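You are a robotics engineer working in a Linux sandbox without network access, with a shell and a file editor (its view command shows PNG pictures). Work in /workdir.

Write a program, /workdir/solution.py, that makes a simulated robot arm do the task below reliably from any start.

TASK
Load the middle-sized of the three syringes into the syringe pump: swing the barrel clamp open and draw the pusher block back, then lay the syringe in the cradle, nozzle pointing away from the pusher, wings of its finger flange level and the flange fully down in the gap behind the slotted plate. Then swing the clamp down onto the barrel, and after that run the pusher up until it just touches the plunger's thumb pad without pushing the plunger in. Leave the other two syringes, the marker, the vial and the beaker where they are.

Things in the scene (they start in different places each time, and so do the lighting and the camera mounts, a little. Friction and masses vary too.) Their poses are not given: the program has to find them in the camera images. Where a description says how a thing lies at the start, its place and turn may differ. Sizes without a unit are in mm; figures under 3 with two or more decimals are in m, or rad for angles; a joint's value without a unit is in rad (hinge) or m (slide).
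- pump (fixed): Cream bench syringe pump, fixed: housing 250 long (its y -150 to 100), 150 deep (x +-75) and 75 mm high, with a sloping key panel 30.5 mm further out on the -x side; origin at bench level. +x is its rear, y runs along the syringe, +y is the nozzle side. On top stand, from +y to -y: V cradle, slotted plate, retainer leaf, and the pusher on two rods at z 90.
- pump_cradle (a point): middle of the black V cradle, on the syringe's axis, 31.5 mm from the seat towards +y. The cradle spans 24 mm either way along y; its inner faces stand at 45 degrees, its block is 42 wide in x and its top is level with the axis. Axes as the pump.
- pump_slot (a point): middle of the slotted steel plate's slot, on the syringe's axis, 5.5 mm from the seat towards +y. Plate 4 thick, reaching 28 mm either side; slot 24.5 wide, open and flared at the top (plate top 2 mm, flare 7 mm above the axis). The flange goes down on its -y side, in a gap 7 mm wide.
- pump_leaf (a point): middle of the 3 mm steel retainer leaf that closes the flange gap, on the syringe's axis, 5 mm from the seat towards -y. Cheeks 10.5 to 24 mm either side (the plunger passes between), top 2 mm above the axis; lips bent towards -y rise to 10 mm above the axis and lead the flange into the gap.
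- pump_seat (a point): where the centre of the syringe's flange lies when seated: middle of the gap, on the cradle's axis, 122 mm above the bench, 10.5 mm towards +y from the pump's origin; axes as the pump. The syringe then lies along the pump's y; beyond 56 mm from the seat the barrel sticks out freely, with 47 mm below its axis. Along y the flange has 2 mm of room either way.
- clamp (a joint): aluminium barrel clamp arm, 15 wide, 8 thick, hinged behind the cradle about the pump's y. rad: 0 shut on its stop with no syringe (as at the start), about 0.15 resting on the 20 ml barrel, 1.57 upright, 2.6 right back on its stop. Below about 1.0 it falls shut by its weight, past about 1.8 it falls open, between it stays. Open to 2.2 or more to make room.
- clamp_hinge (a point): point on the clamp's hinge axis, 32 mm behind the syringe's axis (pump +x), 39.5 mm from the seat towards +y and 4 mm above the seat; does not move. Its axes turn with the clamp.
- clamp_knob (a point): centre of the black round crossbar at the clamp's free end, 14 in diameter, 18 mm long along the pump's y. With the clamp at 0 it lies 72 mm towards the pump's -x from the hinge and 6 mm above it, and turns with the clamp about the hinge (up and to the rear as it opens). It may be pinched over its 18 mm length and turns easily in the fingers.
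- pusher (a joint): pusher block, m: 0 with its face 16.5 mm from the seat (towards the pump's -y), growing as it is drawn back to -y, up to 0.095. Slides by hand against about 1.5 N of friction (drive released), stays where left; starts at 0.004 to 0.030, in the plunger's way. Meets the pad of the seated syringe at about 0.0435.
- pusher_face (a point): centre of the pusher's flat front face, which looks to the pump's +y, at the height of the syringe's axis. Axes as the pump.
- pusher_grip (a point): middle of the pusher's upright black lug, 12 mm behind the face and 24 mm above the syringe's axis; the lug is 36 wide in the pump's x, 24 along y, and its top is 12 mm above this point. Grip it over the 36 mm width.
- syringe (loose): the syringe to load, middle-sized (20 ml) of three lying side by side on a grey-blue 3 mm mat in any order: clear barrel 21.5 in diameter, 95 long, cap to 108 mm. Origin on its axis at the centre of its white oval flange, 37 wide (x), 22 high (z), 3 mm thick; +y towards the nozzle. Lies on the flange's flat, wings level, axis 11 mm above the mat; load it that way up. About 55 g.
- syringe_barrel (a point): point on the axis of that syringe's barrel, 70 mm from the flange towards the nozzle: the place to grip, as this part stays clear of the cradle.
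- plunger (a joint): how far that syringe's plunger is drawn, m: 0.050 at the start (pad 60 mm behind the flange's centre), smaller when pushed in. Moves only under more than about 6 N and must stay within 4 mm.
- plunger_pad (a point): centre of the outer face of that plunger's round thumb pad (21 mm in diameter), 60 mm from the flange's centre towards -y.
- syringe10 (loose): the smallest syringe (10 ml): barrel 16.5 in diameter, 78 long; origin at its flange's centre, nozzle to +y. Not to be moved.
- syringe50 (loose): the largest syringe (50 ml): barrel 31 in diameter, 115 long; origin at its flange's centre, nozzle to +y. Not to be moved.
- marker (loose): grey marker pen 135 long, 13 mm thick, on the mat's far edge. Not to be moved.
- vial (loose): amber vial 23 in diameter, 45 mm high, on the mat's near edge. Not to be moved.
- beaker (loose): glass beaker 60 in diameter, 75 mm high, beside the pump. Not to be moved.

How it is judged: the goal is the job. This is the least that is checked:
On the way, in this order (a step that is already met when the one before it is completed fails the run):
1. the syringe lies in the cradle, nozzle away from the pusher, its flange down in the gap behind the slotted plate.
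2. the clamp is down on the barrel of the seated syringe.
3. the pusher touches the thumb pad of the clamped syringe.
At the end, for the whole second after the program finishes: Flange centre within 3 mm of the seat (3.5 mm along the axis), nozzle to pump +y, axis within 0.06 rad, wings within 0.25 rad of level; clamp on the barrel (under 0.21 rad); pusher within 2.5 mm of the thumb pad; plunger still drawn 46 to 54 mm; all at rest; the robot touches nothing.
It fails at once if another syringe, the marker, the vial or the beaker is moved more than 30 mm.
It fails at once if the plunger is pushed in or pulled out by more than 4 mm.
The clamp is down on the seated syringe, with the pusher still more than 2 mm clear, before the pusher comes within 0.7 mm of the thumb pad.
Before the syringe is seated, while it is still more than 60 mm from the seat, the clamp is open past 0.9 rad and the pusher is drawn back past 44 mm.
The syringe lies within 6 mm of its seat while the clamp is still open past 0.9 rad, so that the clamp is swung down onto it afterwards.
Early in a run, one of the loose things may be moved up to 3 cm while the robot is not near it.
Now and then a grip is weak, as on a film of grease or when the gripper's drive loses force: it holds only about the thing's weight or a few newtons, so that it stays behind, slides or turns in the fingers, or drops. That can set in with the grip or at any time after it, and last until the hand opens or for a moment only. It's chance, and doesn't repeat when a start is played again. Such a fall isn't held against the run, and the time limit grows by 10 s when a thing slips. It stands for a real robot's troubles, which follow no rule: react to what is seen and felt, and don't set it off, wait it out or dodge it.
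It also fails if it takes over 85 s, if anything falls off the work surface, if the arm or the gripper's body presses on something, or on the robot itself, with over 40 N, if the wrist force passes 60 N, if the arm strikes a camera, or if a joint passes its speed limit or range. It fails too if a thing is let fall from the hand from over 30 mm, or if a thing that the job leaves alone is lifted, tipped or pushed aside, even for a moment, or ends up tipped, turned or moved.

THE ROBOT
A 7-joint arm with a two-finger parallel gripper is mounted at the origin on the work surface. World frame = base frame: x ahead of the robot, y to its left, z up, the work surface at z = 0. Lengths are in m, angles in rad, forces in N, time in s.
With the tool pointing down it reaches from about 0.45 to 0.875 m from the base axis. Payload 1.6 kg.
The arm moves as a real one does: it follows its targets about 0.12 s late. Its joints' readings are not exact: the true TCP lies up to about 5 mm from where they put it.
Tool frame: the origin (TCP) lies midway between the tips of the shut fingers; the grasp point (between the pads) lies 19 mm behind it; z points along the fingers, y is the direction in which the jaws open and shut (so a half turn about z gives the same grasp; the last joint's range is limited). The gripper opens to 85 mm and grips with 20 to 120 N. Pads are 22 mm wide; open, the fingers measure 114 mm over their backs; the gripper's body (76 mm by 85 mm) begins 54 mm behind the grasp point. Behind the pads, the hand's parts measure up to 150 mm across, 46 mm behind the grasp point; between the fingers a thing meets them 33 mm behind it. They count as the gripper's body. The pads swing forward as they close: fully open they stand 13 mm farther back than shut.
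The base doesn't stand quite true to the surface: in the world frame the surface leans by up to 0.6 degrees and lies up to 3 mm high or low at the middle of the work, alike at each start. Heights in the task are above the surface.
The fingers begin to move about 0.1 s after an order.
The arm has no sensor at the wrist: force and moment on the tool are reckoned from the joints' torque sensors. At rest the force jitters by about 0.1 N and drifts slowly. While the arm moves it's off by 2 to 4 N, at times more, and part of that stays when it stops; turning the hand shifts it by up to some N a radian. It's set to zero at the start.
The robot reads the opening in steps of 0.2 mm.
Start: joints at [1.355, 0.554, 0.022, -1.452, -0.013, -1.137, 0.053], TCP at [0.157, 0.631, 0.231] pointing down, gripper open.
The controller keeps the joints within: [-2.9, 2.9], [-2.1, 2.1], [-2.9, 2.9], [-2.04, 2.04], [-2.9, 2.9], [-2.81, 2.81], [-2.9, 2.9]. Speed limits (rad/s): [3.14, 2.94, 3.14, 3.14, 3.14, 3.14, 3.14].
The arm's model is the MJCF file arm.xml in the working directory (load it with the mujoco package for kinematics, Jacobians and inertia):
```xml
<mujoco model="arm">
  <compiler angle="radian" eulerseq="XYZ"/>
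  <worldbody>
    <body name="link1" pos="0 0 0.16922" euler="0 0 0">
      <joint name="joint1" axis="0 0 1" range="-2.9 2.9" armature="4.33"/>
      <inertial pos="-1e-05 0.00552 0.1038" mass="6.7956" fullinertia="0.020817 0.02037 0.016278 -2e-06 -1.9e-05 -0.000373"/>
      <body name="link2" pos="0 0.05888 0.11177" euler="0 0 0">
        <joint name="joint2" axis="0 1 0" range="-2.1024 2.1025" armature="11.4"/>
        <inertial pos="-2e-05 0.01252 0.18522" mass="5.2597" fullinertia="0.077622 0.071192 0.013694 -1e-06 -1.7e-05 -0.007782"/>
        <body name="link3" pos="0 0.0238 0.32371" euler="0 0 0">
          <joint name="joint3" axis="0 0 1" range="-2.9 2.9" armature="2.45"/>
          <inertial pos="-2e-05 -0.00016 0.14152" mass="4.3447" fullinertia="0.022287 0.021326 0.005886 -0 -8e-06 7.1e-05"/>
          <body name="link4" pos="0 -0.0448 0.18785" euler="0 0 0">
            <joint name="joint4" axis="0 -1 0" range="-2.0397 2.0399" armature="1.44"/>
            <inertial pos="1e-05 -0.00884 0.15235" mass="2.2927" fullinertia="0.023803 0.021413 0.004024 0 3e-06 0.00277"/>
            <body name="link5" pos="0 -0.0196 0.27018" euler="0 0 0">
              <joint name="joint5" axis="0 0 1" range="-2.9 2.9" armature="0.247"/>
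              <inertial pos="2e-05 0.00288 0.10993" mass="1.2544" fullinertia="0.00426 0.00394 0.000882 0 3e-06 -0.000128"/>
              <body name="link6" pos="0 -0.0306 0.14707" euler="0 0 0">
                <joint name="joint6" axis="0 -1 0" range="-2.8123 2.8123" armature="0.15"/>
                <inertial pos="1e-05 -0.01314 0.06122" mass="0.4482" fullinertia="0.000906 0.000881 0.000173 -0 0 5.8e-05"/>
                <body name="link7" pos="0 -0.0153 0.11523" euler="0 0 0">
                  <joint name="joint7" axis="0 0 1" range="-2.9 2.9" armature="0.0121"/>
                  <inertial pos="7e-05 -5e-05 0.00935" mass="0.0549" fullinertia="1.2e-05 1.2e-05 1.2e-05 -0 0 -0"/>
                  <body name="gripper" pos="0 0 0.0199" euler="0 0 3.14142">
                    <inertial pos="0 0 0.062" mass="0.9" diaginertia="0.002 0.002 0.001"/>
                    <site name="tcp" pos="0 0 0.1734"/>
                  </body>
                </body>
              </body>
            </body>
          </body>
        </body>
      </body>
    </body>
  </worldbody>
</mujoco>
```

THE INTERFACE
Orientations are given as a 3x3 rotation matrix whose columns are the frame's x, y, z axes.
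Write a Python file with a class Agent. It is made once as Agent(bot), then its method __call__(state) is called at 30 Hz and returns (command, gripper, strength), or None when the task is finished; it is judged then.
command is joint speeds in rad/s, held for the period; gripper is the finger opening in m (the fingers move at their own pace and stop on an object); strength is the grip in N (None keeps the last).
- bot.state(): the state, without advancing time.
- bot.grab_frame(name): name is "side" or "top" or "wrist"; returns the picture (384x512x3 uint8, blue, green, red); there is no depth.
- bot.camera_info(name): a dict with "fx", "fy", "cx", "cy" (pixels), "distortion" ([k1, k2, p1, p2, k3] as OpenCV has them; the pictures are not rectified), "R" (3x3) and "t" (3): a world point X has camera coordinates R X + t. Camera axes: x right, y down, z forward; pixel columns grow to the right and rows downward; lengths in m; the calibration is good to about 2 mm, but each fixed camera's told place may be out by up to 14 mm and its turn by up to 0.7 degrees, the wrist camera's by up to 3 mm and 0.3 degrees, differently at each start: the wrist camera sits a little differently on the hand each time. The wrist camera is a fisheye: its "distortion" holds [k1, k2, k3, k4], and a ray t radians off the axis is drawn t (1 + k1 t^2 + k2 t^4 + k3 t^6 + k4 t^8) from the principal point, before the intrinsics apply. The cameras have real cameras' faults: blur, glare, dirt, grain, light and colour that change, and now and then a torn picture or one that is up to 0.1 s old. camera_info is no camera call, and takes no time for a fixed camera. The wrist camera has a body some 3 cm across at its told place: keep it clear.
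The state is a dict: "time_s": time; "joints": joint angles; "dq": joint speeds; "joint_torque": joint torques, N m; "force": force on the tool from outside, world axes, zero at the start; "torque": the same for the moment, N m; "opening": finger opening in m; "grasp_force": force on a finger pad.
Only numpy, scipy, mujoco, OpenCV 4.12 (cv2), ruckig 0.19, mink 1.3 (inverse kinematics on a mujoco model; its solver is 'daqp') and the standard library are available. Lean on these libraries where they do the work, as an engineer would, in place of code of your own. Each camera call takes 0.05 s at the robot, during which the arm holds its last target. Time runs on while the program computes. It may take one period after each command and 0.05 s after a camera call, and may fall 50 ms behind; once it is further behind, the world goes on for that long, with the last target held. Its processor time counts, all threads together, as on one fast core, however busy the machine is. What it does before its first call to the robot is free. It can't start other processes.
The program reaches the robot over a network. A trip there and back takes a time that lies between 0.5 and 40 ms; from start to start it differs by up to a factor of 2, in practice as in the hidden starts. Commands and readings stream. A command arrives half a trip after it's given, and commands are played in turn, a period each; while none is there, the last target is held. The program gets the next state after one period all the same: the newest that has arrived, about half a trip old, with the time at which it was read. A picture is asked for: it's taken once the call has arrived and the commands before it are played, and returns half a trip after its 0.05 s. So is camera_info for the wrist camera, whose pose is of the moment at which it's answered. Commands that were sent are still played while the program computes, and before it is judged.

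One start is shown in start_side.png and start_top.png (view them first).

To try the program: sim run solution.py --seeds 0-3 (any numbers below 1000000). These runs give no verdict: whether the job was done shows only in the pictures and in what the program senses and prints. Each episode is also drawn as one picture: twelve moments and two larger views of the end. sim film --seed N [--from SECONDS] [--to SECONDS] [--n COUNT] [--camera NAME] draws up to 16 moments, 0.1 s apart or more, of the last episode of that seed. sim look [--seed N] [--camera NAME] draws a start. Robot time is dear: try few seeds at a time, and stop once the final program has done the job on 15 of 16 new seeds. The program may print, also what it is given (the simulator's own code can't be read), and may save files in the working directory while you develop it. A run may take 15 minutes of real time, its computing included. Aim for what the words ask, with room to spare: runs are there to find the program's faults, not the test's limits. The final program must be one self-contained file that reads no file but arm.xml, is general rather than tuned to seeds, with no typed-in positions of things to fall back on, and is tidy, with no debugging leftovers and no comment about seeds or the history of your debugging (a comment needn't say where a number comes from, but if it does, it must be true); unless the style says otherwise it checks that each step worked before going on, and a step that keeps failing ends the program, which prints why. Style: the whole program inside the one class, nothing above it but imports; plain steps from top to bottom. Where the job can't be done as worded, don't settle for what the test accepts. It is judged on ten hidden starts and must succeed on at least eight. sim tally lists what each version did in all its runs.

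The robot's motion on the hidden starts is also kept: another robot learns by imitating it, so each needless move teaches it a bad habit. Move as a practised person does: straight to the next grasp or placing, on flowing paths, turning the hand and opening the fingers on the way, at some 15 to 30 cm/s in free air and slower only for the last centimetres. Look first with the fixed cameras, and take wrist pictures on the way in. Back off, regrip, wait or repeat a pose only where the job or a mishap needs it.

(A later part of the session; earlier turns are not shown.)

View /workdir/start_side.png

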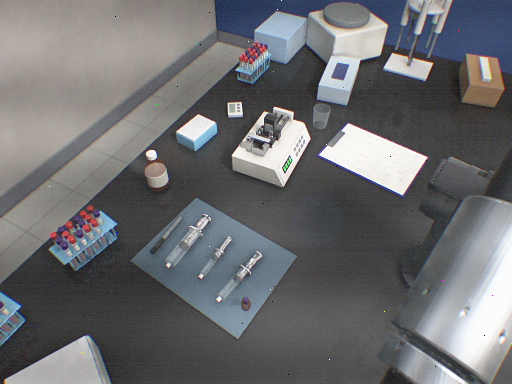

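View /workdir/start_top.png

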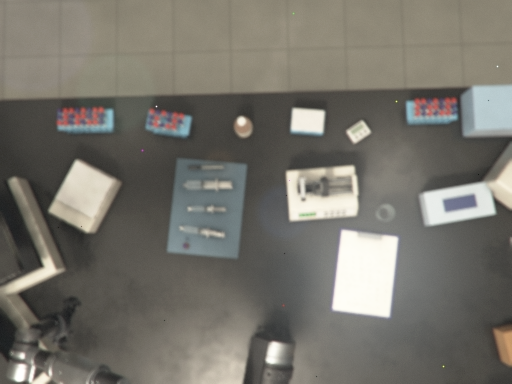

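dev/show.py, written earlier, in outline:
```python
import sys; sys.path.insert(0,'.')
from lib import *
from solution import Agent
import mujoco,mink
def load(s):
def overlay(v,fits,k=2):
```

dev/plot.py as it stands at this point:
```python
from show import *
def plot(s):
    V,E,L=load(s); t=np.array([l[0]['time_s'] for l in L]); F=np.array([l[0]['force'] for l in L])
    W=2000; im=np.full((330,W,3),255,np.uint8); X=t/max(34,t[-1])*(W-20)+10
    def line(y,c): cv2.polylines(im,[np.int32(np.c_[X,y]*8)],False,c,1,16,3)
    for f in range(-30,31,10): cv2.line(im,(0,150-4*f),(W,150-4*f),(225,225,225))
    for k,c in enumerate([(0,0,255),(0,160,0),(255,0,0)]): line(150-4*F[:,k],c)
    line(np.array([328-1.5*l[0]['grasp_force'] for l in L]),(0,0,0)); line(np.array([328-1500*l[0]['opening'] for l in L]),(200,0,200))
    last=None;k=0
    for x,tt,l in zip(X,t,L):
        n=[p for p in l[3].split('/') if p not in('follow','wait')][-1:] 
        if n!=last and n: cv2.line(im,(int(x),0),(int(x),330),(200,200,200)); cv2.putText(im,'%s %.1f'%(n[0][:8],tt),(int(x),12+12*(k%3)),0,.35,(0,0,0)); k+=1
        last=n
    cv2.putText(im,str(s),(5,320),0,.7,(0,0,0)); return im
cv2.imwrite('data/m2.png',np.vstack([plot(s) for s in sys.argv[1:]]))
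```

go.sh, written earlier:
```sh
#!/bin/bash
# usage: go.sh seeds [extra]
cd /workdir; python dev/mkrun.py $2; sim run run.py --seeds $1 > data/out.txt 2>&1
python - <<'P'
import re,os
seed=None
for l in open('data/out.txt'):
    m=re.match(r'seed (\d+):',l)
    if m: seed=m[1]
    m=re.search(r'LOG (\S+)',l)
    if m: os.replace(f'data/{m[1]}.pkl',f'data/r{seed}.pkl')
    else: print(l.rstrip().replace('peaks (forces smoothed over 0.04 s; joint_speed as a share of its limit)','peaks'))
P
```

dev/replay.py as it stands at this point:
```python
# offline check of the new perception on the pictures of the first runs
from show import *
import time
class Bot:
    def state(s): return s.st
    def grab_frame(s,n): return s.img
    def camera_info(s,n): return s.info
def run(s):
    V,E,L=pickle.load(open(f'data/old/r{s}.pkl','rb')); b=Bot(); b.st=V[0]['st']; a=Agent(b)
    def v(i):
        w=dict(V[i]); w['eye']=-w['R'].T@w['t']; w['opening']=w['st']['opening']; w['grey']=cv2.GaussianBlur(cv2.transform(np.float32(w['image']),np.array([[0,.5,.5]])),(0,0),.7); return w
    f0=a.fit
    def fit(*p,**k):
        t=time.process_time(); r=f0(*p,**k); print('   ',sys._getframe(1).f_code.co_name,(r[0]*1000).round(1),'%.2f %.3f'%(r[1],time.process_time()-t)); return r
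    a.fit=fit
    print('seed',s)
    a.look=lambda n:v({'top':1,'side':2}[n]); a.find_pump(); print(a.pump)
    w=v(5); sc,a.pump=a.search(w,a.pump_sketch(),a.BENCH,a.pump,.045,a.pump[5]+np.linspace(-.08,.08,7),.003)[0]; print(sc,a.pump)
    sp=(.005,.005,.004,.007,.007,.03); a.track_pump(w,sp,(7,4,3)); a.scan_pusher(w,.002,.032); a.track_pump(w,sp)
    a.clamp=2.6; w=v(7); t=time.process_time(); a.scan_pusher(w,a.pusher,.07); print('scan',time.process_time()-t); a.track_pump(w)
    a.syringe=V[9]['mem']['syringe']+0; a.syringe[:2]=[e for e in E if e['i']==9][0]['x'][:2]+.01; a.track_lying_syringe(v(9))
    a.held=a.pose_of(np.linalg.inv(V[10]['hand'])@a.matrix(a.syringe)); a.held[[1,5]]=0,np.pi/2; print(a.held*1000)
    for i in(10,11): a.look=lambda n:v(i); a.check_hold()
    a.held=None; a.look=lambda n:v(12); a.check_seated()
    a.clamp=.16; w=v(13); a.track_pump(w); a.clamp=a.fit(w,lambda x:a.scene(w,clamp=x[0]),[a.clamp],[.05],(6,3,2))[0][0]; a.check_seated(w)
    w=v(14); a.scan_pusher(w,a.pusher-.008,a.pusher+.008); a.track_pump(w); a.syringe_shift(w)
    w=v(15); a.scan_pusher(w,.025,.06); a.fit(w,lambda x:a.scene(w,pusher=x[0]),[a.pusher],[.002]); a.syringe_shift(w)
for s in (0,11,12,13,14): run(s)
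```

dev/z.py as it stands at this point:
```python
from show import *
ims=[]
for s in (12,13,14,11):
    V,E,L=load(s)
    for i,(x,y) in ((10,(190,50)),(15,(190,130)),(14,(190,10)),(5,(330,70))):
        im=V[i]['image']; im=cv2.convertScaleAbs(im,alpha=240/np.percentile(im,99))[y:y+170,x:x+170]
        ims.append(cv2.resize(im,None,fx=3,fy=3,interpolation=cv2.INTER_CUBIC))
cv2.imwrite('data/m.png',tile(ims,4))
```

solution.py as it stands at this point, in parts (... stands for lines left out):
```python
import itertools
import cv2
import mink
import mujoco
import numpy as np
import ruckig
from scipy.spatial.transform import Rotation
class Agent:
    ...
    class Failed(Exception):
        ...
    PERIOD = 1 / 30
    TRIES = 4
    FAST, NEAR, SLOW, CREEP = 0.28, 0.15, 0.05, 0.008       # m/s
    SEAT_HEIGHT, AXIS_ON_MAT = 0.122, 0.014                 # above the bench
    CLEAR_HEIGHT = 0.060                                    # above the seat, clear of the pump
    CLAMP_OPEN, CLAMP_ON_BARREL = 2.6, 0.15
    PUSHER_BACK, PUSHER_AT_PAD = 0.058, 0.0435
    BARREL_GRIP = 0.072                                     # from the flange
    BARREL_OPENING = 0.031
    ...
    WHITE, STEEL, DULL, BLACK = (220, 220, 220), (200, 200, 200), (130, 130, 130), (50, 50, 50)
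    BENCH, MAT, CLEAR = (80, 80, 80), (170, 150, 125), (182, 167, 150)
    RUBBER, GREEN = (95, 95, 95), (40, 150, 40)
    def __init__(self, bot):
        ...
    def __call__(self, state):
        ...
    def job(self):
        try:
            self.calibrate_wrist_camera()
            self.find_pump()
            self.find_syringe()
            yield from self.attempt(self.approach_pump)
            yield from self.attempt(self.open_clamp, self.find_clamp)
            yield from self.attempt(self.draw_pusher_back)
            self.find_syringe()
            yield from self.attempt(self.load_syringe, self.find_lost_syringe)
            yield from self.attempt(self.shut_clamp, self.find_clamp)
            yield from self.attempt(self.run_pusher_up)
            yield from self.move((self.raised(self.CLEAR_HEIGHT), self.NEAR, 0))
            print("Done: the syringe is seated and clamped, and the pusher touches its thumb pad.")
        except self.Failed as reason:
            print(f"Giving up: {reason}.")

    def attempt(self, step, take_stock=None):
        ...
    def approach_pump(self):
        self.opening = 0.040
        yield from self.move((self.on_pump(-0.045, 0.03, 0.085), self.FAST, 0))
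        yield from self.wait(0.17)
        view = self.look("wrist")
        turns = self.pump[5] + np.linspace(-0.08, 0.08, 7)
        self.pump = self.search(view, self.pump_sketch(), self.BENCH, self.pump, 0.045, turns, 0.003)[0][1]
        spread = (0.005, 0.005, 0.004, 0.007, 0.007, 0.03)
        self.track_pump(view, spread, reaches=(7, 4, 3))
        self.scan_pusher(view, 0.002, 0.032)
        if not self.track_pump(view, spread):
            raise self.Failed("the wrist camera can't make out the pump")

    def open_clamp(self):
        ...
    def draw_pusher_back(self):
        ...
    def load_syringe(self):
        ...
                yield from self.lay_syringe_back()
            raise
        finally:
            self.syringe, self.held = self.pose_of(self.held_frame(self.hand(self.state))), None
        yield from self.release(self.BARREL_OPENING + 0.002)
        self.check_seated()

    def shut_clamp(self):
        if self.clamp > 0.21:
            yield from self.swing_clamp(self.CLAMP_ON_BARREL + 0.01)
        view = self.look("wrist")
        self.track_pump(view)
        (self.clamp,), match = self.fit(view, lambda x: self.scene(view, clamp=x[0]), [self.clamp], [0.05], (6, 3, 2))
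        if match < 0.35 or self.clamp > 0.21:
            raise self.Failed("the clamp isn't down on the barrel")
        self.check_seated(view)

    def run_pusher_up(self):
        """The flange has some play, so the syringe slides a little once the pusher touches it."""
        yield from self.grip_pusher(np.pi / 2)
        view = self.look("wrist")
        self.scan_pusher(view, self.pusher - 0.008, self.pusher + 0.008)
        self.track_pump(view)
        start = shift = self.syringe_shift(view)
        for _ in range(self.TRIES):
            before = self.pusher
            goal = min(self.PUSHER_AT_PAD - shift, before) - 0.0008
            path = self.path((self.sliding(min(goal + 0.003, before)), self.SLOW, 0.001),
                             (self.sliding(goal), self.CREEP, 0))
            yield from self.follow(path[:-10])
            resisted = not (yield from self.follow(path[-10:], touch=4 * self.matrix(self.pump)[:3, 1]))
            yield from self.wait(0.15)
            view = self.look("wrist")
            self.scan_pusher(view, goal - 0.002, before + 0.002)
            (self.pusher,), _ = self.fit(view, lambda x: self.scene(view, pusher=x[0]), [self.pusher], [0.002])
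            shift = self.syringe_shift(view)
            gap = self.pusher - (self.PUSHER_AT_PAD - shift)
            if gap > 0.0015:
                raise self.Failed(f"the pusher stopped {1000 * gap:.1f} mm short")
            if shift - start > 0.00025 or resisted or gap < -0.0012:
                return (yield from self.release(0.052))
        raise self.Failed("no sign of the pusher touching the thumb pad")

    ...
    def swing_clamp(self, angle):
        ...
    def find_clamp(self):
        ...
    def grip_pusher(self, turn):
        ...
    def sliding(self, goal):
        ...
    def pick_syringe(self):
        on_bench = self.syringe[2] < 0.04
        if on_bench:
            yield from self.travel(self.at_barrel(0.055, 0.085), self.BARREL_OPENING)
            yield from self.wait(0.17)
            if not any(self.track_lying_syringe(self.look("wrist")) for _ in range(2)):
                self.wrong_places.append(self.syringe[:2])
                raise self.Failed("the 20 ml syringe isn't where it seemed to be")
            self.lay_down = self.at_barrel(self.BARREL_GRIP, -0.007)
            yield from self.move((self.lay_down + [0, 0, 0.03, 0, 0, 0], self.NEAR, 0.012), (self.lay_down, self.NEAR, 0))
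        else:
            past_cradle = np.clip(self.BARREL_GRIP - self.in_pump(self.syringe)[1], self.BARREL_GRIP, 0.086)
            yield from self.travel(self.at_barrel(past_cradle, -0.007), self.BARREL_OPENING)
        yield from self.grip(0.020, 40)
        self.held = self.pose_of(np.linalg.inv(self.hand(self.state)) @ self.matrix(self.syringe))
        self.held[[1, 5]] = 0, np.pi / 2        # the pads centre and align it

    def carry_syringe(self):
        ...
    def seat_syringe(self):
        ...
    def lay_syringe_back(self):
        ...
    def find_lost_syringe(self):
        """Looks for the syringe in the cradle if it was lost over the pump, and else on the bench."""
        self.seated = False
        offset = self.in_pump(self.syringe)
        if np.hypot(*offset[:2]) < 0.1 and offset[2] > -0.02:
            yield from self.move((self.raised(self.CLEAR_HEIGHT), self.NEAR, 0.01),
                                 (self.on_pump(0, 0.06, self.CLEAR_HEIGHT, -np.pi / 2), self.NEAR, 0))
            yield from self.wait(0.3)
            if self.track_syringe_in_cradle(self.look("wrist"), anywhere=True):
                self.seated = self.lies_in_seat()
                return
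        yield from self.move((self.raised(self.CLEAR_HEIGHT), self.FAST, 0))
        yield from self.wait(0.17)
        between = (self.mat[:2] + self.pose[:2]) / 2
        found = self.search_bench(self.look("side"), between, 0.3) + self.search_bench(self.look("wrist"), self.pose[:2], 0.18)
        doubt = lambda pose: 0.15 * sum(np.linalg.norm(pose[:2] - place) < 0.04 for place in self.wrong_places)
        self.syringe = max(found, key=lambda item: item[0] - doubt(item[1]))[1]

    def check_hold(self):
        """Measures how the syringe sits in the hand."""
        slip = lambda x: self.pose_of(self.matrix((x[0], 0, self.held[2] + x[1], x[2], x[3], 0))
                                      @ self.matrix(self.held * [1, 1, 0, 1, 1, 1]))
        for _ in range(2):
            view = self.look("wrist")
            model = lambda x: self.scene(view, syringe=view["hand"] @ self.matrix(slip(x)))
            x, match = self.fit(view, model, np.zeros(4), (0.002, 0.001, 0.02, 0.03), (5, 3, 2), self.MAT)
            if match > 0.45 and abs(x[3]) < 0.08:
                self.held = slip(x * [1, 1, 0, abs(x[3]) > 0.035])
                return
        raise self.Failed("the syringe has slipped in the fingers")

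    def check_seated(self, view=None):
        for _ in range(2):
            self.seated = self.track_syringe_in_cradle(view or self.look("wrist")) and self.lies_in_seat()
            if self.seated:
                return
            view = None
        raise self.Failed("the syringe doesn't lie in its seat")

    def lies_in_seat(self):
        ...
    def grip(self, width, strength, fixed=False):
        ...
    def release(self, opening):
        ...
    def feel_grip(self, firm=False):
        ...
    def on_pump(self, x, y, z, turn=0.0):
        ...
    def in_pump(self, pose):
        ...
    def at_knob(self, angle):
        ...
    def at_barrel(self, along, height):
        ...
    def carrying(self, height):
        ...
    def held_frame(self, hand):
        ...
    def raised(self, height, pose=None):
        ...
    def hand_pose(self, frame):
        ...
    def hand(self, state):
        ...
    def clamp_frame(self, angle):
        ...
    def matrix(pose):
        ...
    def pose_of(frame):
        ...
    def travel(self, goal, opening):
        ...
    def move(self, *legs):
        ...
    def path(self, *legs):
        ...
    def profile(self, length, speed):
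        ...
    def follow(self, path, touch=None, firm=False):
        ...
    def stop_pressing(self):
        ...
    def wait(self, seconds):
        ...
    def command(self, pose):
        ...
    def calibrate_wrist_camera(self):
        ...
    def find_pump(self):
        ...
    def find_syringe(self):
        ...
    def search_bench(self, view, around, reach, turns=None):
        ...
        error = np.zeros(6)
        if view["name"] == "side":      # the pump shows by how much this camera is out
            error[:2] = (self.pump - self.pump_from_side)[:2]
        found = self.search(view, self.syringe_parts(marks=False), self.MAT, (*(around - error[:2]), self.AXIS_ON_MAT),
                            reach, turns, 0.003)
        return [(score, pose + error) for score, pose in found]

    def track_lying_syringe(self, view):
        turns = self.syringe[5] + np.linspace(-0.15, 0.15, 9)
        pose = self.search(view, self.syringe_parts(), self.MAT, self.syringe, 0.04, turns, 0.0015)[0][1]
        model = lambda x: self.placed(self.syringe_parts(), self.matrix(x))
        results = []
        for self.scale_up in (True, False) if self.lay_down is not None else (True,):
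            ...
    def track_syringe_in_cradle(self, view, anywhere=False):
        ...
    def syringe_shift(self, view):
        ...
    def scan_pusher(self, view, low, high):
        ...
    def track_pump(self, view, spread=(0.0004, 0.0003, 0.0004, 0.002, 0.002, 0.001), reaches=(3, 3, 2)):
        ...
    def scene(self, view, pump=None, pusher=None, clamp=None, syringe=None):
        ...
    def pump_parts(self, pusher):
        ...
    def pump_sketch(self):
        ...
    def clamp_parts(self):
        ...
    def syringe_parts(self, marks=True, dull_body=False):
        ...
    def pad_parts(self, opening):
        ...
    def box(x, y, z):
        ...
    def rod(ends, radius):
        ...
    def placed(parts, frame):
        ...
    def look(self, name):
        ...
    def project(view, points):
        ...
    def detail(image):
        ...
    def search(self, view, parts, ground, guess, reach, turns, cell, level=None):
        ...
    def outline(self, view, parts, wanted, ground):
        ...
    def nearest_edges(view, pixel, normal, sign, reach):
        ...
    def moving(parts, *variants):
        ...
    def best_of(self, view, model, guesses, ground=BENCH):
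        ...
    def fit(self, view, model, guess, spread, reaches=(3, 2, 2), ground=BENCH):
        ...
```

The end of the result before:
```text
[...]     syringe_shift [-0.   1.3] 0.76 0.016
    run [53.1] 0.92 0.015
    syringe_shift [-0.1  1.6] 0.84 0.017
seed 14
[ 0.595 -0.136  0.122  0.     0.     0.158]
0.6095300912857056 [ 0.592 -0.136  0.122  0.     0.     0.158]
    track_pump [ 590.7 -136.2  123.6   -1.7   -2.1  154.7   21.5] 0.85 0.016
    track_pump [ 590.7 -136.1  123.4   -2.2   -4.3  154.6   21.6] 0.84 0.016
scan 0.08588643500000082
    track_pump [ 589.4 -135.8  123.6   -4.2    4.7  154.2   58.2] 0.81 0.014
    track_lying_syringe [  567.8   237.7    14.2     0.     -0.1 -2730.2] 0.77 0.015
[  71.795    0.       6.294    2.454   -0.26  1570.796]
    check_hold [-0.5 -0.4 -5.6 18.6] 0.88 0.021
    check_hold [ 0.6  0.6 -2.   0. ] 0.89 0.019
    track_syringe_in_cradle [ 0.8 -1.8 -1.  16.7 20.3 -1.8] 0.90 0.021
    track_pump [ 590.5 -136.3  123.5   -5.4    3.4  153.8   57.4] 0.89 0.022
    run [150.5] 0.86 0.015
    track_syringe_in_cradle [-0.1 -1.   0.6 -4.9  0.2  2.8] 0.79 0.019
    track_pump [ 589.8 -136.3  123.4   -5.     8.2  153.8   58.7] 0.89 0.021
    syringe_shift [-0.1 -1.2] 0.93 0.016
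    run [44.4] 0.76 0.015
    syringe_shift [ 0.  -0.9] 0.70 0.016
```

```bash
cd /workdir; python - <<'E'
s=open('solution.py').read()
s=s.replace('''        slip = lambda x: self.pose_of(self.matrix((x[0], 0, self.held[2] + x[1], x[2], x[3], 0))
                                      @ self.matrix(self.held * [1, 1, 0, 1, 1, 1]))
''','''        pinch = self.matrix((0, 0, self.held[2], 0, 0, 0))
        slipped = lambda x: pinch @ self.matrix(x) @ np.linalg.inv(pinch) @ self.matrix(self.held)
''').replace('''view["hand"] @ self.matrix(slip(x)))''','''view["hand"] @ slipped(x))''').replace('''np.zeros(4), (0.002, 0.001, 0.02, 0.03), (5, 3, 2), self.MAT)
            if match > 0.45 and abs(x[3]) < 0.08:
                self.held = slip(x * [1, 1, 0, abs(x[3]) > 0.035])''','''np.zeros(6), (0.002, 0.0003, 0.0005, 0.01, 0.03, 0.008), (5, 3, 2), self.MAT)
            if match > 0.45 and abs(x[4]) < 0.08:
                self.held = self.pose_of(slipped(x * [1, 1, 1, 0, abs(x[4]) > 0.035, 1]))''')
open('solution.py','w').write(s)
E
cat >> dev/replay.py <<'E'
E
sed -i 's/^for s in (0,11,12,13,14): run(s)/    sp=a.syringe_parts; a.syringe_parts=lambda **k:[(p,s if i>5 else a.DULL) for i,(p,s) in enumerate(sp(**k))]; print("marks only"); [a.syringe_shift(v(i)) for i in (13,14,15)]\nfor s in (0,11,12,13,14): run(s)/' dev/replay.py; python dev/replay.py | grep -E "seed|hold|shift|marks"
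```

```text
seed 0
    check_hold [-0.   0.2 -0.4  1.4 -3.9  2.2] 0.80 0.021
    check_hold [-0.2 -0.1 -0.2  2.8  9.7 -0.2] 0.83 0.019
    syringe_shift [ 0.1 -0.3] 0.66 0.016
    syringe_shift [0.1 0.1] 0.78 0.016
marks only
    syringe_shift [ 0.8 -0.1] 0.87 0.016
    syringe_shift [ 0.2 -0.4] 0.96 0.016
    syringe_shift [0.3 0.2] 0.95 0.016
seed 11
    check_hold [-0.2  0.1 -0.3  2.  14.6  8.2] 0.90 0.021
    check_hold [ 0.  -0.1  0.   2.  20.3  1.2] 0.83 0.019
    syringe_shift [0.1 0. ] 0.84 0.018
    syringe_shift [-0.  1.] 0.10 0.017
marks only
    syringe_shift [ 0.2 -0.1] 0.92 0.016
    syringe_shift [0.1 0. ] 0.95 0.022
    syringe_shift [-0.  -1.5] 0.07 0.019
seed 12
    check_hold [  0.1   0.1  -0.3   3.5  -5.8 -10.6] 0.84 0.036
    check_hold [ 0.  -0.1  0.1  2.6 -2.7  2.2] 0.87 0.020
    syringe_shift [ 0.  -0.7] 0.63 0.016
    syringe_shift [ 0.2 -0.4] 0.70 0.016
marks only
    syringe_shift [ 0.6 -0.6] 0.91 0.016
    syringe_shift [ 0.2 -0.7] 0.86 0.015
    syringe_shift [ 0.3 -0.4] 0.83 0.015
seed 13
    check_hold [-0.5  0.1 -0.2  1.2  1.4  0.3] 0.92 0.022
    check_hold [ 0.1 -0.1 -0.   0.6  1.1 -0.1] 0.82 0.020
    syringe_shift [-0.   1.3] 0.76 0.015
    syringe_shift [-0.1  1.6] 0.84 0.016
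marks only
    syringe_shift [-0.4  1.7] 0.90 0.016
    syringe_shift [-0.2  1.2] 0.78 0.016
    syringe_shift [-0.2  1.6] 0.76 0.016
seed 14
    check_hold [-0.   0.2  0.   1.   0.4  1.4] 0.85 0.022
    check_hold [ 0.2 -0.1  0.3  2.8 -0.8  1.6] 0.90 0.019
    syringe_shift [-0.1 -1.2] 0.93 0.016
    syringe_shift [ 0.  -0.9] 0.70 0.016
marks only
    syringe_shift [ 0.3 -1. ] 0.94 0.016
    syringe_shift [-0.1 -1.2] 0.93 0.016
    syringe_shift [ 0.  -0.8] 0.87 0.016
```

```bash
cd /workdir; sed -i 's/before) - 0.0008/before) - 0.0012/; s/shift - start > 0.00025/shift - start > 0.0007/' solution.py
cat > dev/sum.py <<'E'
from show import *
def summary(s,verbose=False):
    V,E,L=load(s); F=[e for e in E if e['kind']=='fit']; g=lambda w:[e for e in F if e['who']==w]
    S=[e for e in E if e['kind']=='search']
    print(s,'search',' '.join('%.2f'%e['match'] for e in S),'| pads %.2f pump'%F[0]['match'],' '.join('%.2f'%e['match'] for e in g('track_pump')),'| lying',' '.join('%.2f'%e['match'] for e in g('track_lying_syringe')))
    print('   hold',' '.join('%.2f/%.1f/%.0f'%(e['match'],e['x'][0]*1e3,e['x'][4]*1e3) for e in g('check_hold')),'| cradle',' '.join('%.2f/y%.1f/z%.1f/p%.0f'%(e['match'],e['x'][1]*1e3,e['x'][2]*1e3,e['x'][3]*1e3) for e in g('track_syringe_in_cradle')),'| clamp',' '.join('%.2f/%.3f'%(e['match'],e['x'][0]) for e in g('shut_clamp')),
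      '| shift',' '.join('%.2f/%.2f'%(e['match'],e['x'][1]*1e3) for e in g('syringe_shift')),'| gap',' '.join('%.2f'%((e['x'][0]-.0435+h['x'][1])*1e3) for e,h in zip(g('run_pusher_up'),[h for h in g('syringe_shift') if h['i'] in [e['i'] for e in g('run_pusher_up')]])),'| q0 %.1f'%(g('track_pump')[1]['x'][6]*1e3))
    return V,E,L
if __name__=='__main__':
    ims=[]
    for s in sys.argv[1:]:
        V,E,L=summary(s); v=[v for v in V if v['name']=='wrist'][-1]; im=v['image']
        im=cv2.resize(cv2.convertScaleAbs(im,alpha=240/np.percentile(im,99))[:270,190:380],None,fx=2.5,fy=2.5,interpolation=cv2.INTER_CUBIC); cv2.putText(im,s,(5,25),0,.8,(0,0,255),2); ims.append(im)
    cv2.imwrite('data/m.png',tile(ims,4))
E
dev/go.sh 1-4; python dev/sum.py 1 2 3 4; python dev/plot.py 1 2 3 4
```

View /workdir/data/m.png

View /workdir/data/m2.png

```text
seed 1: ran (31.64 s, 1.49 s of it while the program computed)
  peaks: {'wrist_N': 14.5, 'joint_speed': 0.68}
  printed:
    26.5 s, run pusher up: the pusher stopped 7.5 mm short.
    Done: the syringe is seated and clamped, and the pusher touches its thumb pad.
seed 2: ran (29.81 s, 1.32 s of it while the program computed)
  peaks: {'wrist_N': 14.22, 'joint_speed': 0.69}
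  printed:
    Done: the syringe is seated and clamped, and the pusher touches its thumb pad.
seed 3: ran (33.43 s, 1.57 s of it while the program computed)
  peaks: {'wrist_N': 15.23, 'joint_speed': 0.68}
  printed:
    10.5 s, draw pusher back: the hand has run into something.
    12.3 s, draw pusher back: the hand has run into something.
    Done: the syringe is seated and clamped, and the pusher touches its thumb pad.
seed 4: ran (38.32 s, 2.46 s of it while the program computed)
  peaks: {'wrist_N': 21.59, 'joint_speed': 0.69}
  printed:
    16.3 s, load syringe: the grip has gone weak.
    33.0 s, run pusher up: the pusher stopped 1.5 mm short.
    Done: the syringe is seated and clamped, and the pusher touches its thumb pad.
seed 1 drawn, picture: /workdir/pics/film_22_1.png
seed 2 drawn, picture: /workdir/pics/film_22_2.png
seed 3 drawn, picture: /workdir/pics/film_22_3.png
seed 4 drawn, picture: /workdir/pics/film_22_4.png
4 run
1 search 0.79 0.70 0.56 0.62 0.63 0.60 0.74 0.47 | pads 0.87 pump 0.82 0.93 0.77 0.87 0.87 0.91 | lying 0.86
   hold 0.90/0.1/5 0.88/-0.7/37 | cradle 0.90/y-1.4/z-0.2/p10 0.77/y-0.8/z0.6/p-3 | clamp 0.86/0.148 | shift 0.89/-1.83 0.84/-3.85 0.10/-3.85 0.11/-3.13 | gap 7.46 -0.79 | q0 7.9
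2 search 0.63 0.58 0.48 0.49 0.73 0.53 0.71 0.60 | pads 0.84 pump 0.78 0.89 0.78 0.87 0.92 | lying 0.75
   hold 0.87/0.1/-4 0.77/-0.3/9 | cradle 0.82/y-0.5/z-0.0/p5 0.80/y-0.3/z0.5/p-2 | clamp 0.88/0.146 | shift 0.84/-0.27 0.70/-0.48 0.75/0.51 | gap 1.09 -0.30 | q0 9.7
3 search 0.64 0.65 0.40 0.54 0.61 0.54 0.65 0.55 | pads 0.83 pump 0.77 0.85 0.79 0.80 0.90 | lying 0.82
   hold 0.87/0.1/-3 0.88/0.0/-1 | cradle 0.88/y-0.3/z-0.4/p9 0.82/y-0.4/z0.5/p-5 | clamp 0.86/0.146 | shift 0.85/-0.62 0.78/-0.67 0.78/0.29 | gap 0.16 -0.06 | q0 6.8
4 search 0.74 0.70 0.42 0.59 0.49 0.56 0.47 0.61 0.47 0.63 0.63 | pads 0.87 pump 0.79 0.92 0.87 0.91 0.93 0.91 | lying 0.92 0.92 0.89
   hold 0.91/-0.0/9 0.85/-0.1/16 | cradle 0.84/y-0.7/z-0.2/p9 0.80/y-0.9/z0.7/p-6 | clamp 0.90/0.154 | shift 0.85/-0.91 0.77/-1.08 0.86/-1.24 0.72/-1.06 0.69/0.62 | gap 1.54 -0.27 -0.34 | q0 26.6
```

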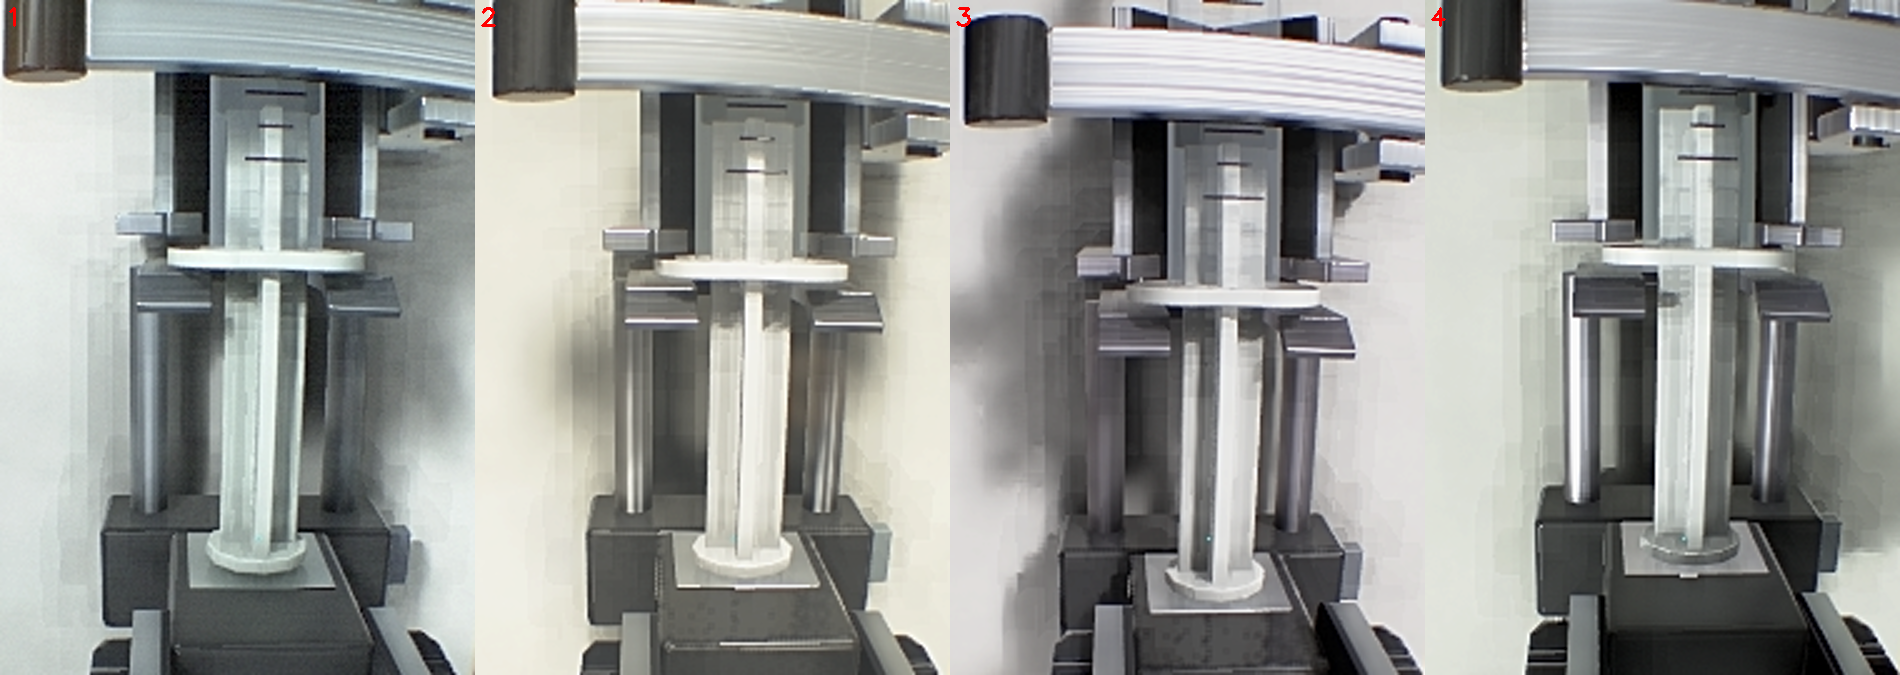

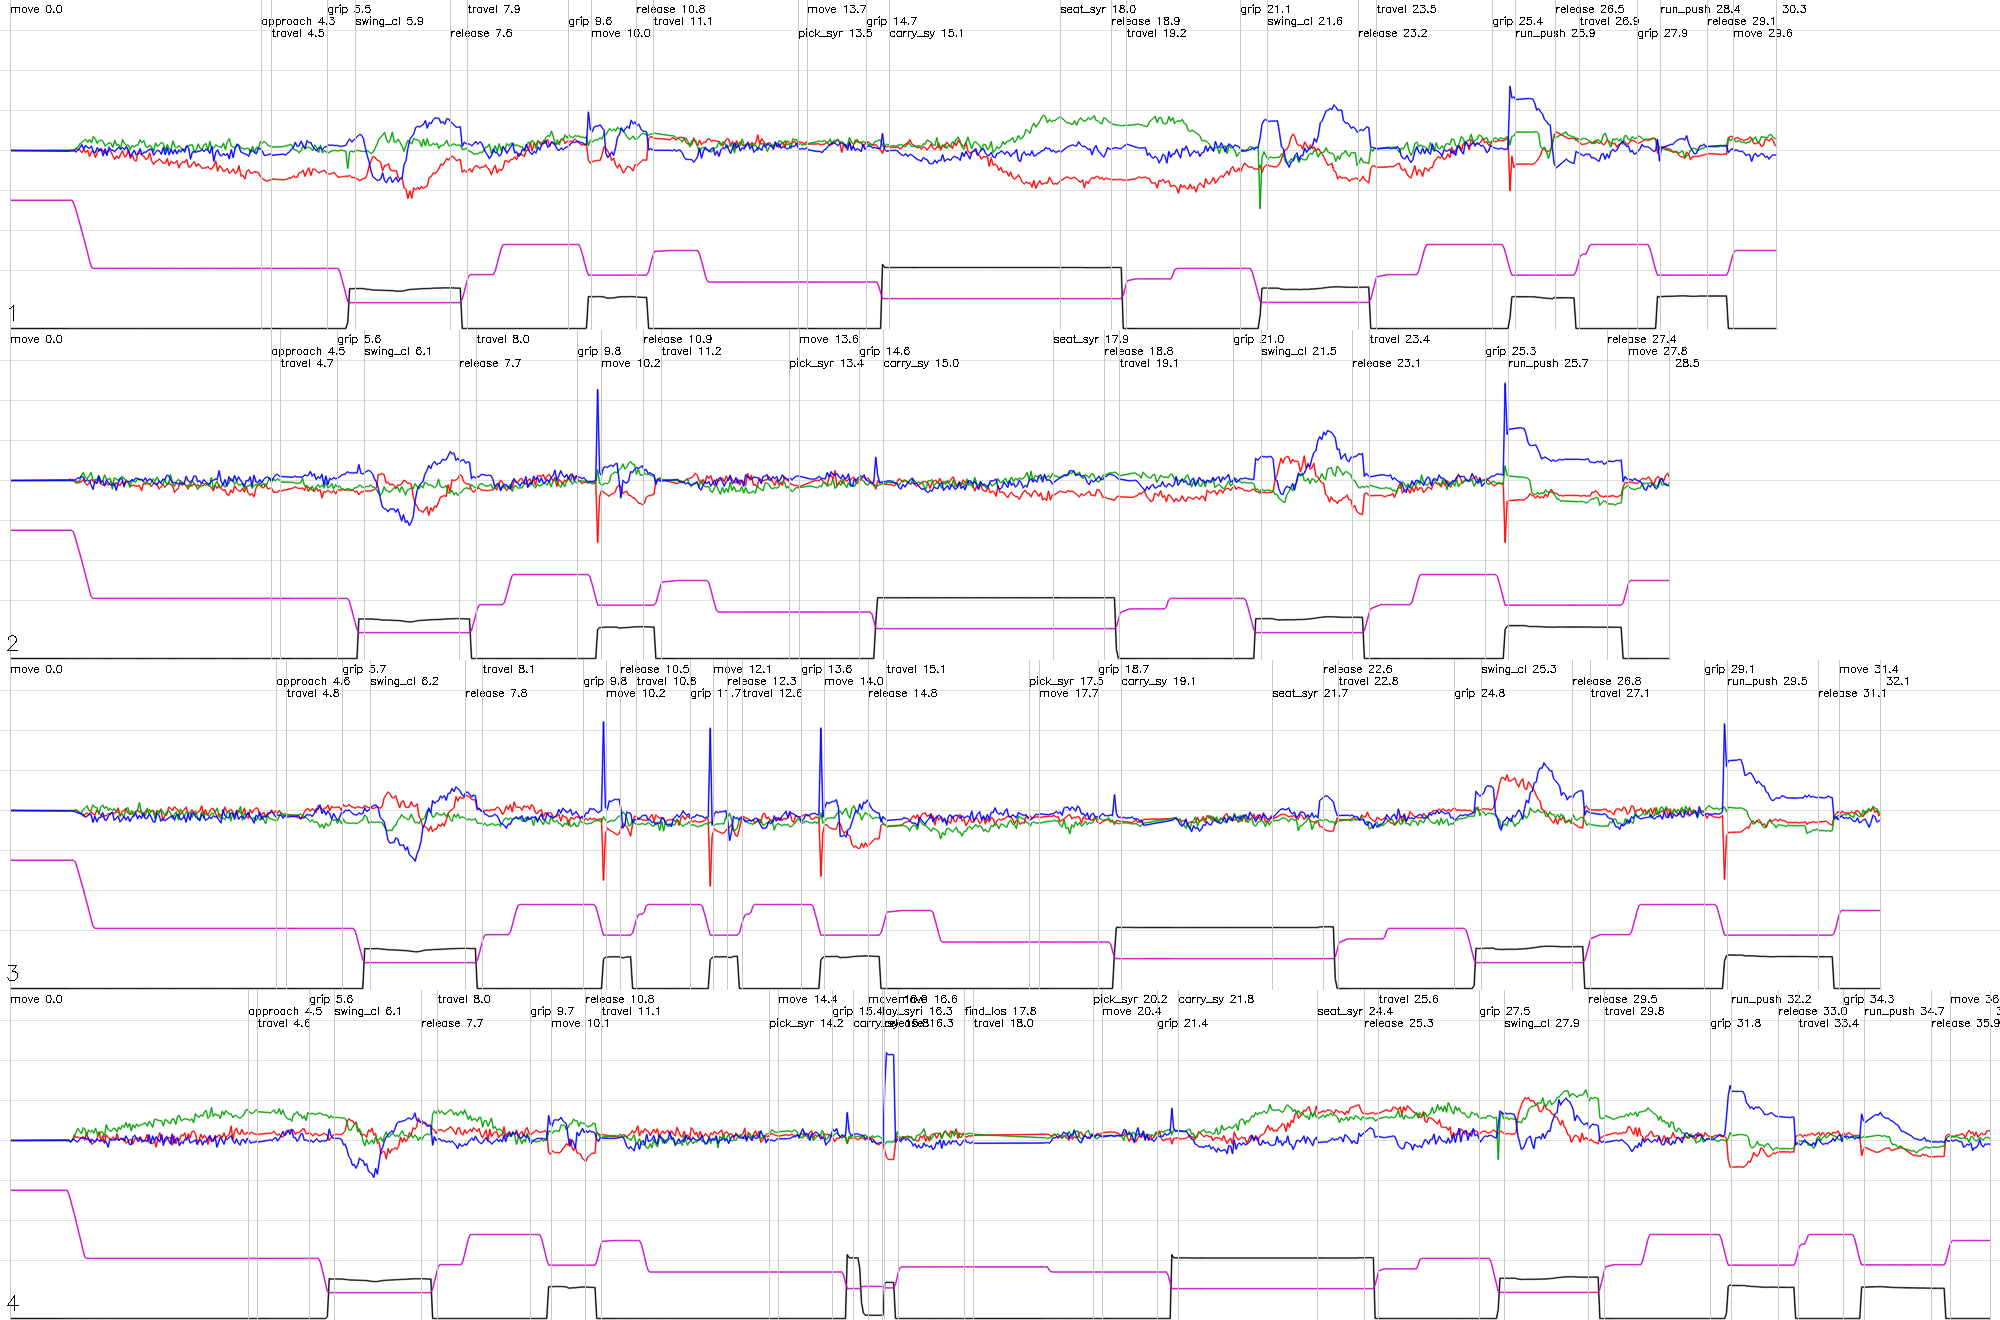

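```bash
cd /workdir; sim film --seed 4 --from 15.8 --to 17.3 --n 12 --camera wrist; cat > dev/t5.py <<'E'
from show import *
for s in (1,2,3,4):
    V,E,L=load(s); print(s)
    print('static',[((v['hand'][:3,3]-v['mem']['pose'][:3])*1000).round(1).tolist() for v in V if v['who'] in('approach_pump','pick_syringe','<genexpr>','check_seated')])
    print('dq',[(v['who'][:8],round(float(abs(v['st']['dq']).max()),3)) for v in V if v['name']=='wrist'])
    ax=A.matrix(V[-1]['mem']['pump'])[:3,1]; o=V[-1]['mem']['pump'][:3]
    print(' '.join('%.1f/%.1f:%.1f'%((p[:3]-o)@ax*1000,(A.hand(st)[:3,3]-o)@ax*1000,st['force']@ax) for st,p,_,n in L if n.startswith('run_pusher_up') and 'grip_p' not in n))
V,E,L=load(4)
print([(round(st['time_s'],2),round(p[2]*1000,1),round(st['opening']*1000,1),round(st['grasp_force'],1),round(st['force'][2])) for st,p,_,n in L if 15.7<st['time_s']<16.6])
E
python dev/t5.py
```

```text
picture: /workdir/pics/part_0_4.png
1
static [[0.3, 0.7, 0.6], [0.9, 0.3, 0.9], [0.6, -0.1, 0.2]]
dq [('calibrat', 0.002), ('approach', 0.025), ('draw_pus', 0.002), ('<genexpr', 0.002), ('check_ho', 0.081), ('check_ho', 0.064), ('check_se', 0.004), ('shut_cla', 0.002), ('run_push', 0.001), ('run_push', 0.03), ('run_push', 0.001), ('run_push', 0.001)]
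-86.6/-87.5:5.1 -86.5/-87.5:5.1 -86.0/-87.5:5.1 -85.1/-87.5:5.1 -83.8/-87.5:5.1 -82.2/-87.5:5.1 -80.4/-87.5:4.4 -78.5/-87.4:1.1 -76.6/-86.9:0.2 -74.9/-85.9:0.7 -73.6/-84.5:-0.2 -82.9/-82.9:-2.0 -82.9/-81.1:-0.5 -82.9/-79.7:1.6 -82.9/-79.8:2.8 -83.0/-83.8:0.4 -82.8/-83.8:-0.3 -82.3/-83.7:-0.2 -81.3/-83.7:-0.3 -80.0/-83.6:-0.2 -78.6/-83.4:-0.4 -77.3/-83.0:-0.1 -76.2/-82.3:0.2 -75.4/-81.2:-1.3 -75.0/-80.0:-1.4 -74.7/-78.7:-0.8 -74.4/-77.5:0.4 -74.2/-76.6:0.8 -73.9/-75.8:0.8 -73.8/-75.3:0.5 -73.7/-74.9:0.3 -73.7/-74.6:0.6 -73.7/-74.4:0.7 -73.7/-74.3:0.8 -73.7/-74.2:1.1 -73.7/-74.2:1.2 -73.7/-74.2:1.1 -73.8/-74.2:1.3 -73.8/-74.2:1.2 -73.8/-74.2:1.2 -73.8/-74.2:1.1 -73.8/-74.1:2.6 -73.8/-74.2:1.7 -73.8/-74.0:2.1
2
static [[0.3, 0.7, 0.7], [1.1, -0.1, 1.1], [0.7, -0.2, 0.1]]
dq [('calibrat', 0.002), ('approach', 0.012), ('draw_pus', 0.001), ('<genexpr', 0.009), ('check_ho', 0.091), ('check_ho', 0.061), ('check_se', 0.003), ('shut_cla', 0.004), ('run_push', 0.001), ('run_push', 0.0), ('run_push', 0.005)]
-87.2/-87.7:0.2 -87.1/-87.7:0.1 -86.6/-87.7:0.1 -85.7/-87.7:-0.0 -84.4/-87.7:-0.1 -82.8/-87.7:-0.2 -81.2/-87.7:-0.7 -79.3/-87.6:-3.6 -77.4/-87.3:-4.1 -75.7/-86.5:-4.2 -74.3/-85.2:-3.6 -73.3/-83.7:-4.1 -72.7/-82.0:-3.7 -72.3/-80.3:-3.9 -72.0/-78.8:-2.9 -71.7/-77.4:-3.4 -71.5/-76.4:-3.5 -71.2/-75.7:-3.3 -71.1/-75.2:-3.6 -71.1/-74.9:-4.3 -71.1/-74.6:-5.1 -71.1/-74.3:-5.2 -71.1/-74.2:-5.7 -71.1/-74.1:-5.6 -71.0/-74.0:-5.7 -70.9/-74.0:-5.8 -70.6/-74.0:-5.8 -70.3/-74.0:-5.8 -70.1/-74.0:-6.0 -69.8/-74.0:-6.2 -69.5/-73.9:-5.9 -69.3/-73.7:-5.4 -69.0/-73.4:-5.1 -68.8/-73.2:-5.0 -68.8/-72.9:-4.6 -68.8/-72.7:-4.8 -68.8/-72.5:-6.7 -68.8/-72.3:-6.1 -68.8/-72.2:-5.8 -68.8/-72.0:-5.8 -68.8/-71.9:-6.4 -68.8/-71.6:-6.4 -69.1/-71.5:-6.7 -69.1/-71.4:-6.4 -69.1/-71.3:-6.2 -69.1/-71.3:-6.1 -69.1/-71.1:-2.1 -69.1/-70.8:-2.0 -69.1/-70.5:-1.4
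3
static [[0.9, 0.5, 0.4], [1.0, 0.4, 1.0], [0.9, -0.1, 0.0]]
dq [('calibrat', 0.001), ('approach', 0.068), ('draw_pus', 0.002), ('<genexpr', 0.004), ('check_ho', 0.081), ('check_ho', 0.031), ('check_se', 0.001), ('shut_cla', 0.002), ('run_push', 0.003), ('run_push', 0.002), ('run_push', 0.005)]
-85.9/-86.3:1.0 -85.7/-86.3:0.7 -85.2/-86.3:0.8 -84.3/-86.3:0.8 -83.0/-86.3:0.6 -81.5/-86.3:0.4 -79.8/-86.3:-0.1 -78.1/-86.1:-1.5 -76.5/-85.5:-2.3 -74.8/-84.5:-3.3 -73.0/-83.2:-3.2 -71.0/-81.7:-2.4 -69.2/-80.1:-2.9 -67.6/-78.4:-2.8 -66.4/-76.6:-3.6 -65.7/-74.8:-4.2 -65.3/-73.0:-3.9 -65.0/-71.3:-2.7 -64.7/-69.9:-2.6 -64.4/-68.7:-3.1 -64.2/-67.9:-3.4 -64.0/-67.3:-4.2 -64.0/-66.8:-3.6 -64.0/-66.5:-3.5 -64.0/-66.2:-3.6 -64.0/-66.0:-3.7 -64.0/-65.9:-3.9 -64.0/-65.8:-3.6 -63.8/-65.8:-3.7 -63.6/-65.9:-3.7 -63.3/-65.9:-3.7 -63.0/-65.8:-3.6 -62.8/-65.8:-3.8 -62.6/-65.7:-5.6 -62.6/-65.6:-5.3 -62.6/-65.4:-5.2 -62.6/-65.2:-4.8 -62.6/-65.1:-4.8 -62.6/-65.0:-4.6 -62.6/-64.9:-4.9 -62.6/-64.6:-4.9 -63.0/-64.5:-5.0 -63.0/-64.5:-4.9 -63.0/-64.4:-5.1 -63.0/-64.3:-4.9 -63.0/-64.2:-1.8 -63.0/-64.0:-2.1 -63.0/-63.7:-1.2
4
static [[0.3, 0.3, 0.9], [0.8, 0.5, 1.0], [0.7, 0.5, 0.1], [0.3, -0.4, -0.0]]
dq [('calibrat', 0.003), ('approach', 0.004), ('draw_pus', 0.002), ('<genexpr', 0.003), ('find_los', 0.002), ('<genexpr', 0.007), ('check_ho', 0.097), ('check_ho', 0.054), ('check_se', 0.002), ('shut_cla', 0.011), ('run_push', 0.002), ('run_push', 0.003), ('run_push', 0.002), ('run_push', 0.004), ('run_push', 0.001)]
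-87.0/-87.2:0.1 -86.9/-87.2:0.4 -86.4/-87.2:0.4 -85.5/-87.2:0.4 -84.2/-87.2:0.3 -82.6/-87.2:0.2 -80.8/-87.2:-0.1 -78.9/-87.2:-2.2 -77.0/-86.9:-2.6 -75.3/-86.0:-2.2 -74.0/-84.7:-1.7 -73.1/-83.1:-0.9 -72.5/-81.4:-1.6 -72.2/-79.7:-1.4 -71.9/-78.2:-1.6 -71.7/-77.1:-2.1 -71.4/-76.2:-1.6 -71.3/-75.6:-1.4 -71.3/-75.2:-2.0 -71.3/-74.9:-2.5 -71.3/-74.6:-2.9 -71.3/-74.5:-2.5 -71.3/-74.4:-2.3 -74.7/-74.8:0.5 -74.6/-74.8:0.7 -74.3/-74.8:0.7 -74.1/-74.8:0.8 -73.8/-74.8:0.7 -73.5/-74.8:0.6 -73.3/-74.8:0.8 -73.0/-74.8:0.7 -72.7/-74.8:0.5 -72.5/-74.8:0.7 -72.2/-74.8:-0.8 -72.1/-74.7:-1.5 -72.1/-74.4:-1.3 -72.1/-74.2:-1.5 -72.1/-73.8:-2.1 -72.1/-73.5:-1.7 -72.1/-73.3:-1.9 -72.0/-73.1:-2.3 -71.9/-72.7:-3.2 -71.6/-72.6:-3.1 -71.4/-72.5:-3.5 -71.1/-72.4:-3.6 -70.9/-72.3:-3.0 -70.9/-72.1:-2.9 -70.9/-71.8:-2.6 -70.9/-71.6:-2.3 -70.9/-71.4:-2.2 -70.9/-71.3:-2.4 -70.9/-71.2:-2.5 -70.9/-71.1:-2.3 -70.9/-71.1:-2.3 -71.0/-71.1:-2.3 -71.0/-71.1:-2.2 -71.0/-71.1:-2.0 -71.0/-71.1:-2.1 -71.0/-71.0:0.2 -71.0/-71.0:1.1 -71.0/-70.8:1.3
[(15.71, np.float64(6.4), 19.8, 40.4, 1), (15.74, np.float64(6.4), 19.8, 40.4, 1), (15.78, np.float64(6.4), 19.8, 40.4, 2), (15.81, np.float64(6.6), 19.8, 40.4, 2), (15.84, np.float64(7.1), 19.8, 40.4, 2), (15.88, np.float64(8.0), 20.0, 33.3, 1), (15.91, np.float64(8.7), 21.0, 10.6, 1), (15.94, np.float64(9.2), 21.4, 3.7, 1), (15.97, np.float64(9.6), 21.4, 2.2, 0), (16.01, np.float64(9.8), 21.4, 2.2, 0), (16.04, np.float64(9.8), 21.4, 2.2, 0), (16.07, np.float64(9.6), 21.4, 2.2, 0), (16.11, np.float64(9.2), 21.4, 2.1, 0), (16.14, np.float64(8.6), 21.4, 2.1, 0), (16.18, np.float64(8.0), 21.4, 2.1, -1), (16.21, np.float64(7.6), 21.4, 2.1, -1), (16.24, np.float64(7.4), 21.4, 2.1, -1), (16.27, np.float64(7.4), 21.4, 2.1, -1), (16.31, np.float64(7.4), 21.4, 2.1, 0), (16.34, np.float64(7.4), 20.4, 23.5, 14), (16.38, np.float64(7.4), 20.4, 24.1, 22), (16.41, np.float64(7.4), 20.4, 24.1, 21), (16.44, np.float64(7.4), 20.4, 24.1, 21), (16.48, np.float64(7.4), 20.4, 24.1, 21), (16.51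, np.float64(7.4), 20.4, 24.1, 21), (16.54, np.float64(7.4), 22.9, 0.0, 0), (16.57, np.float64(7.4), 27.6, 0.0, 0)]
```

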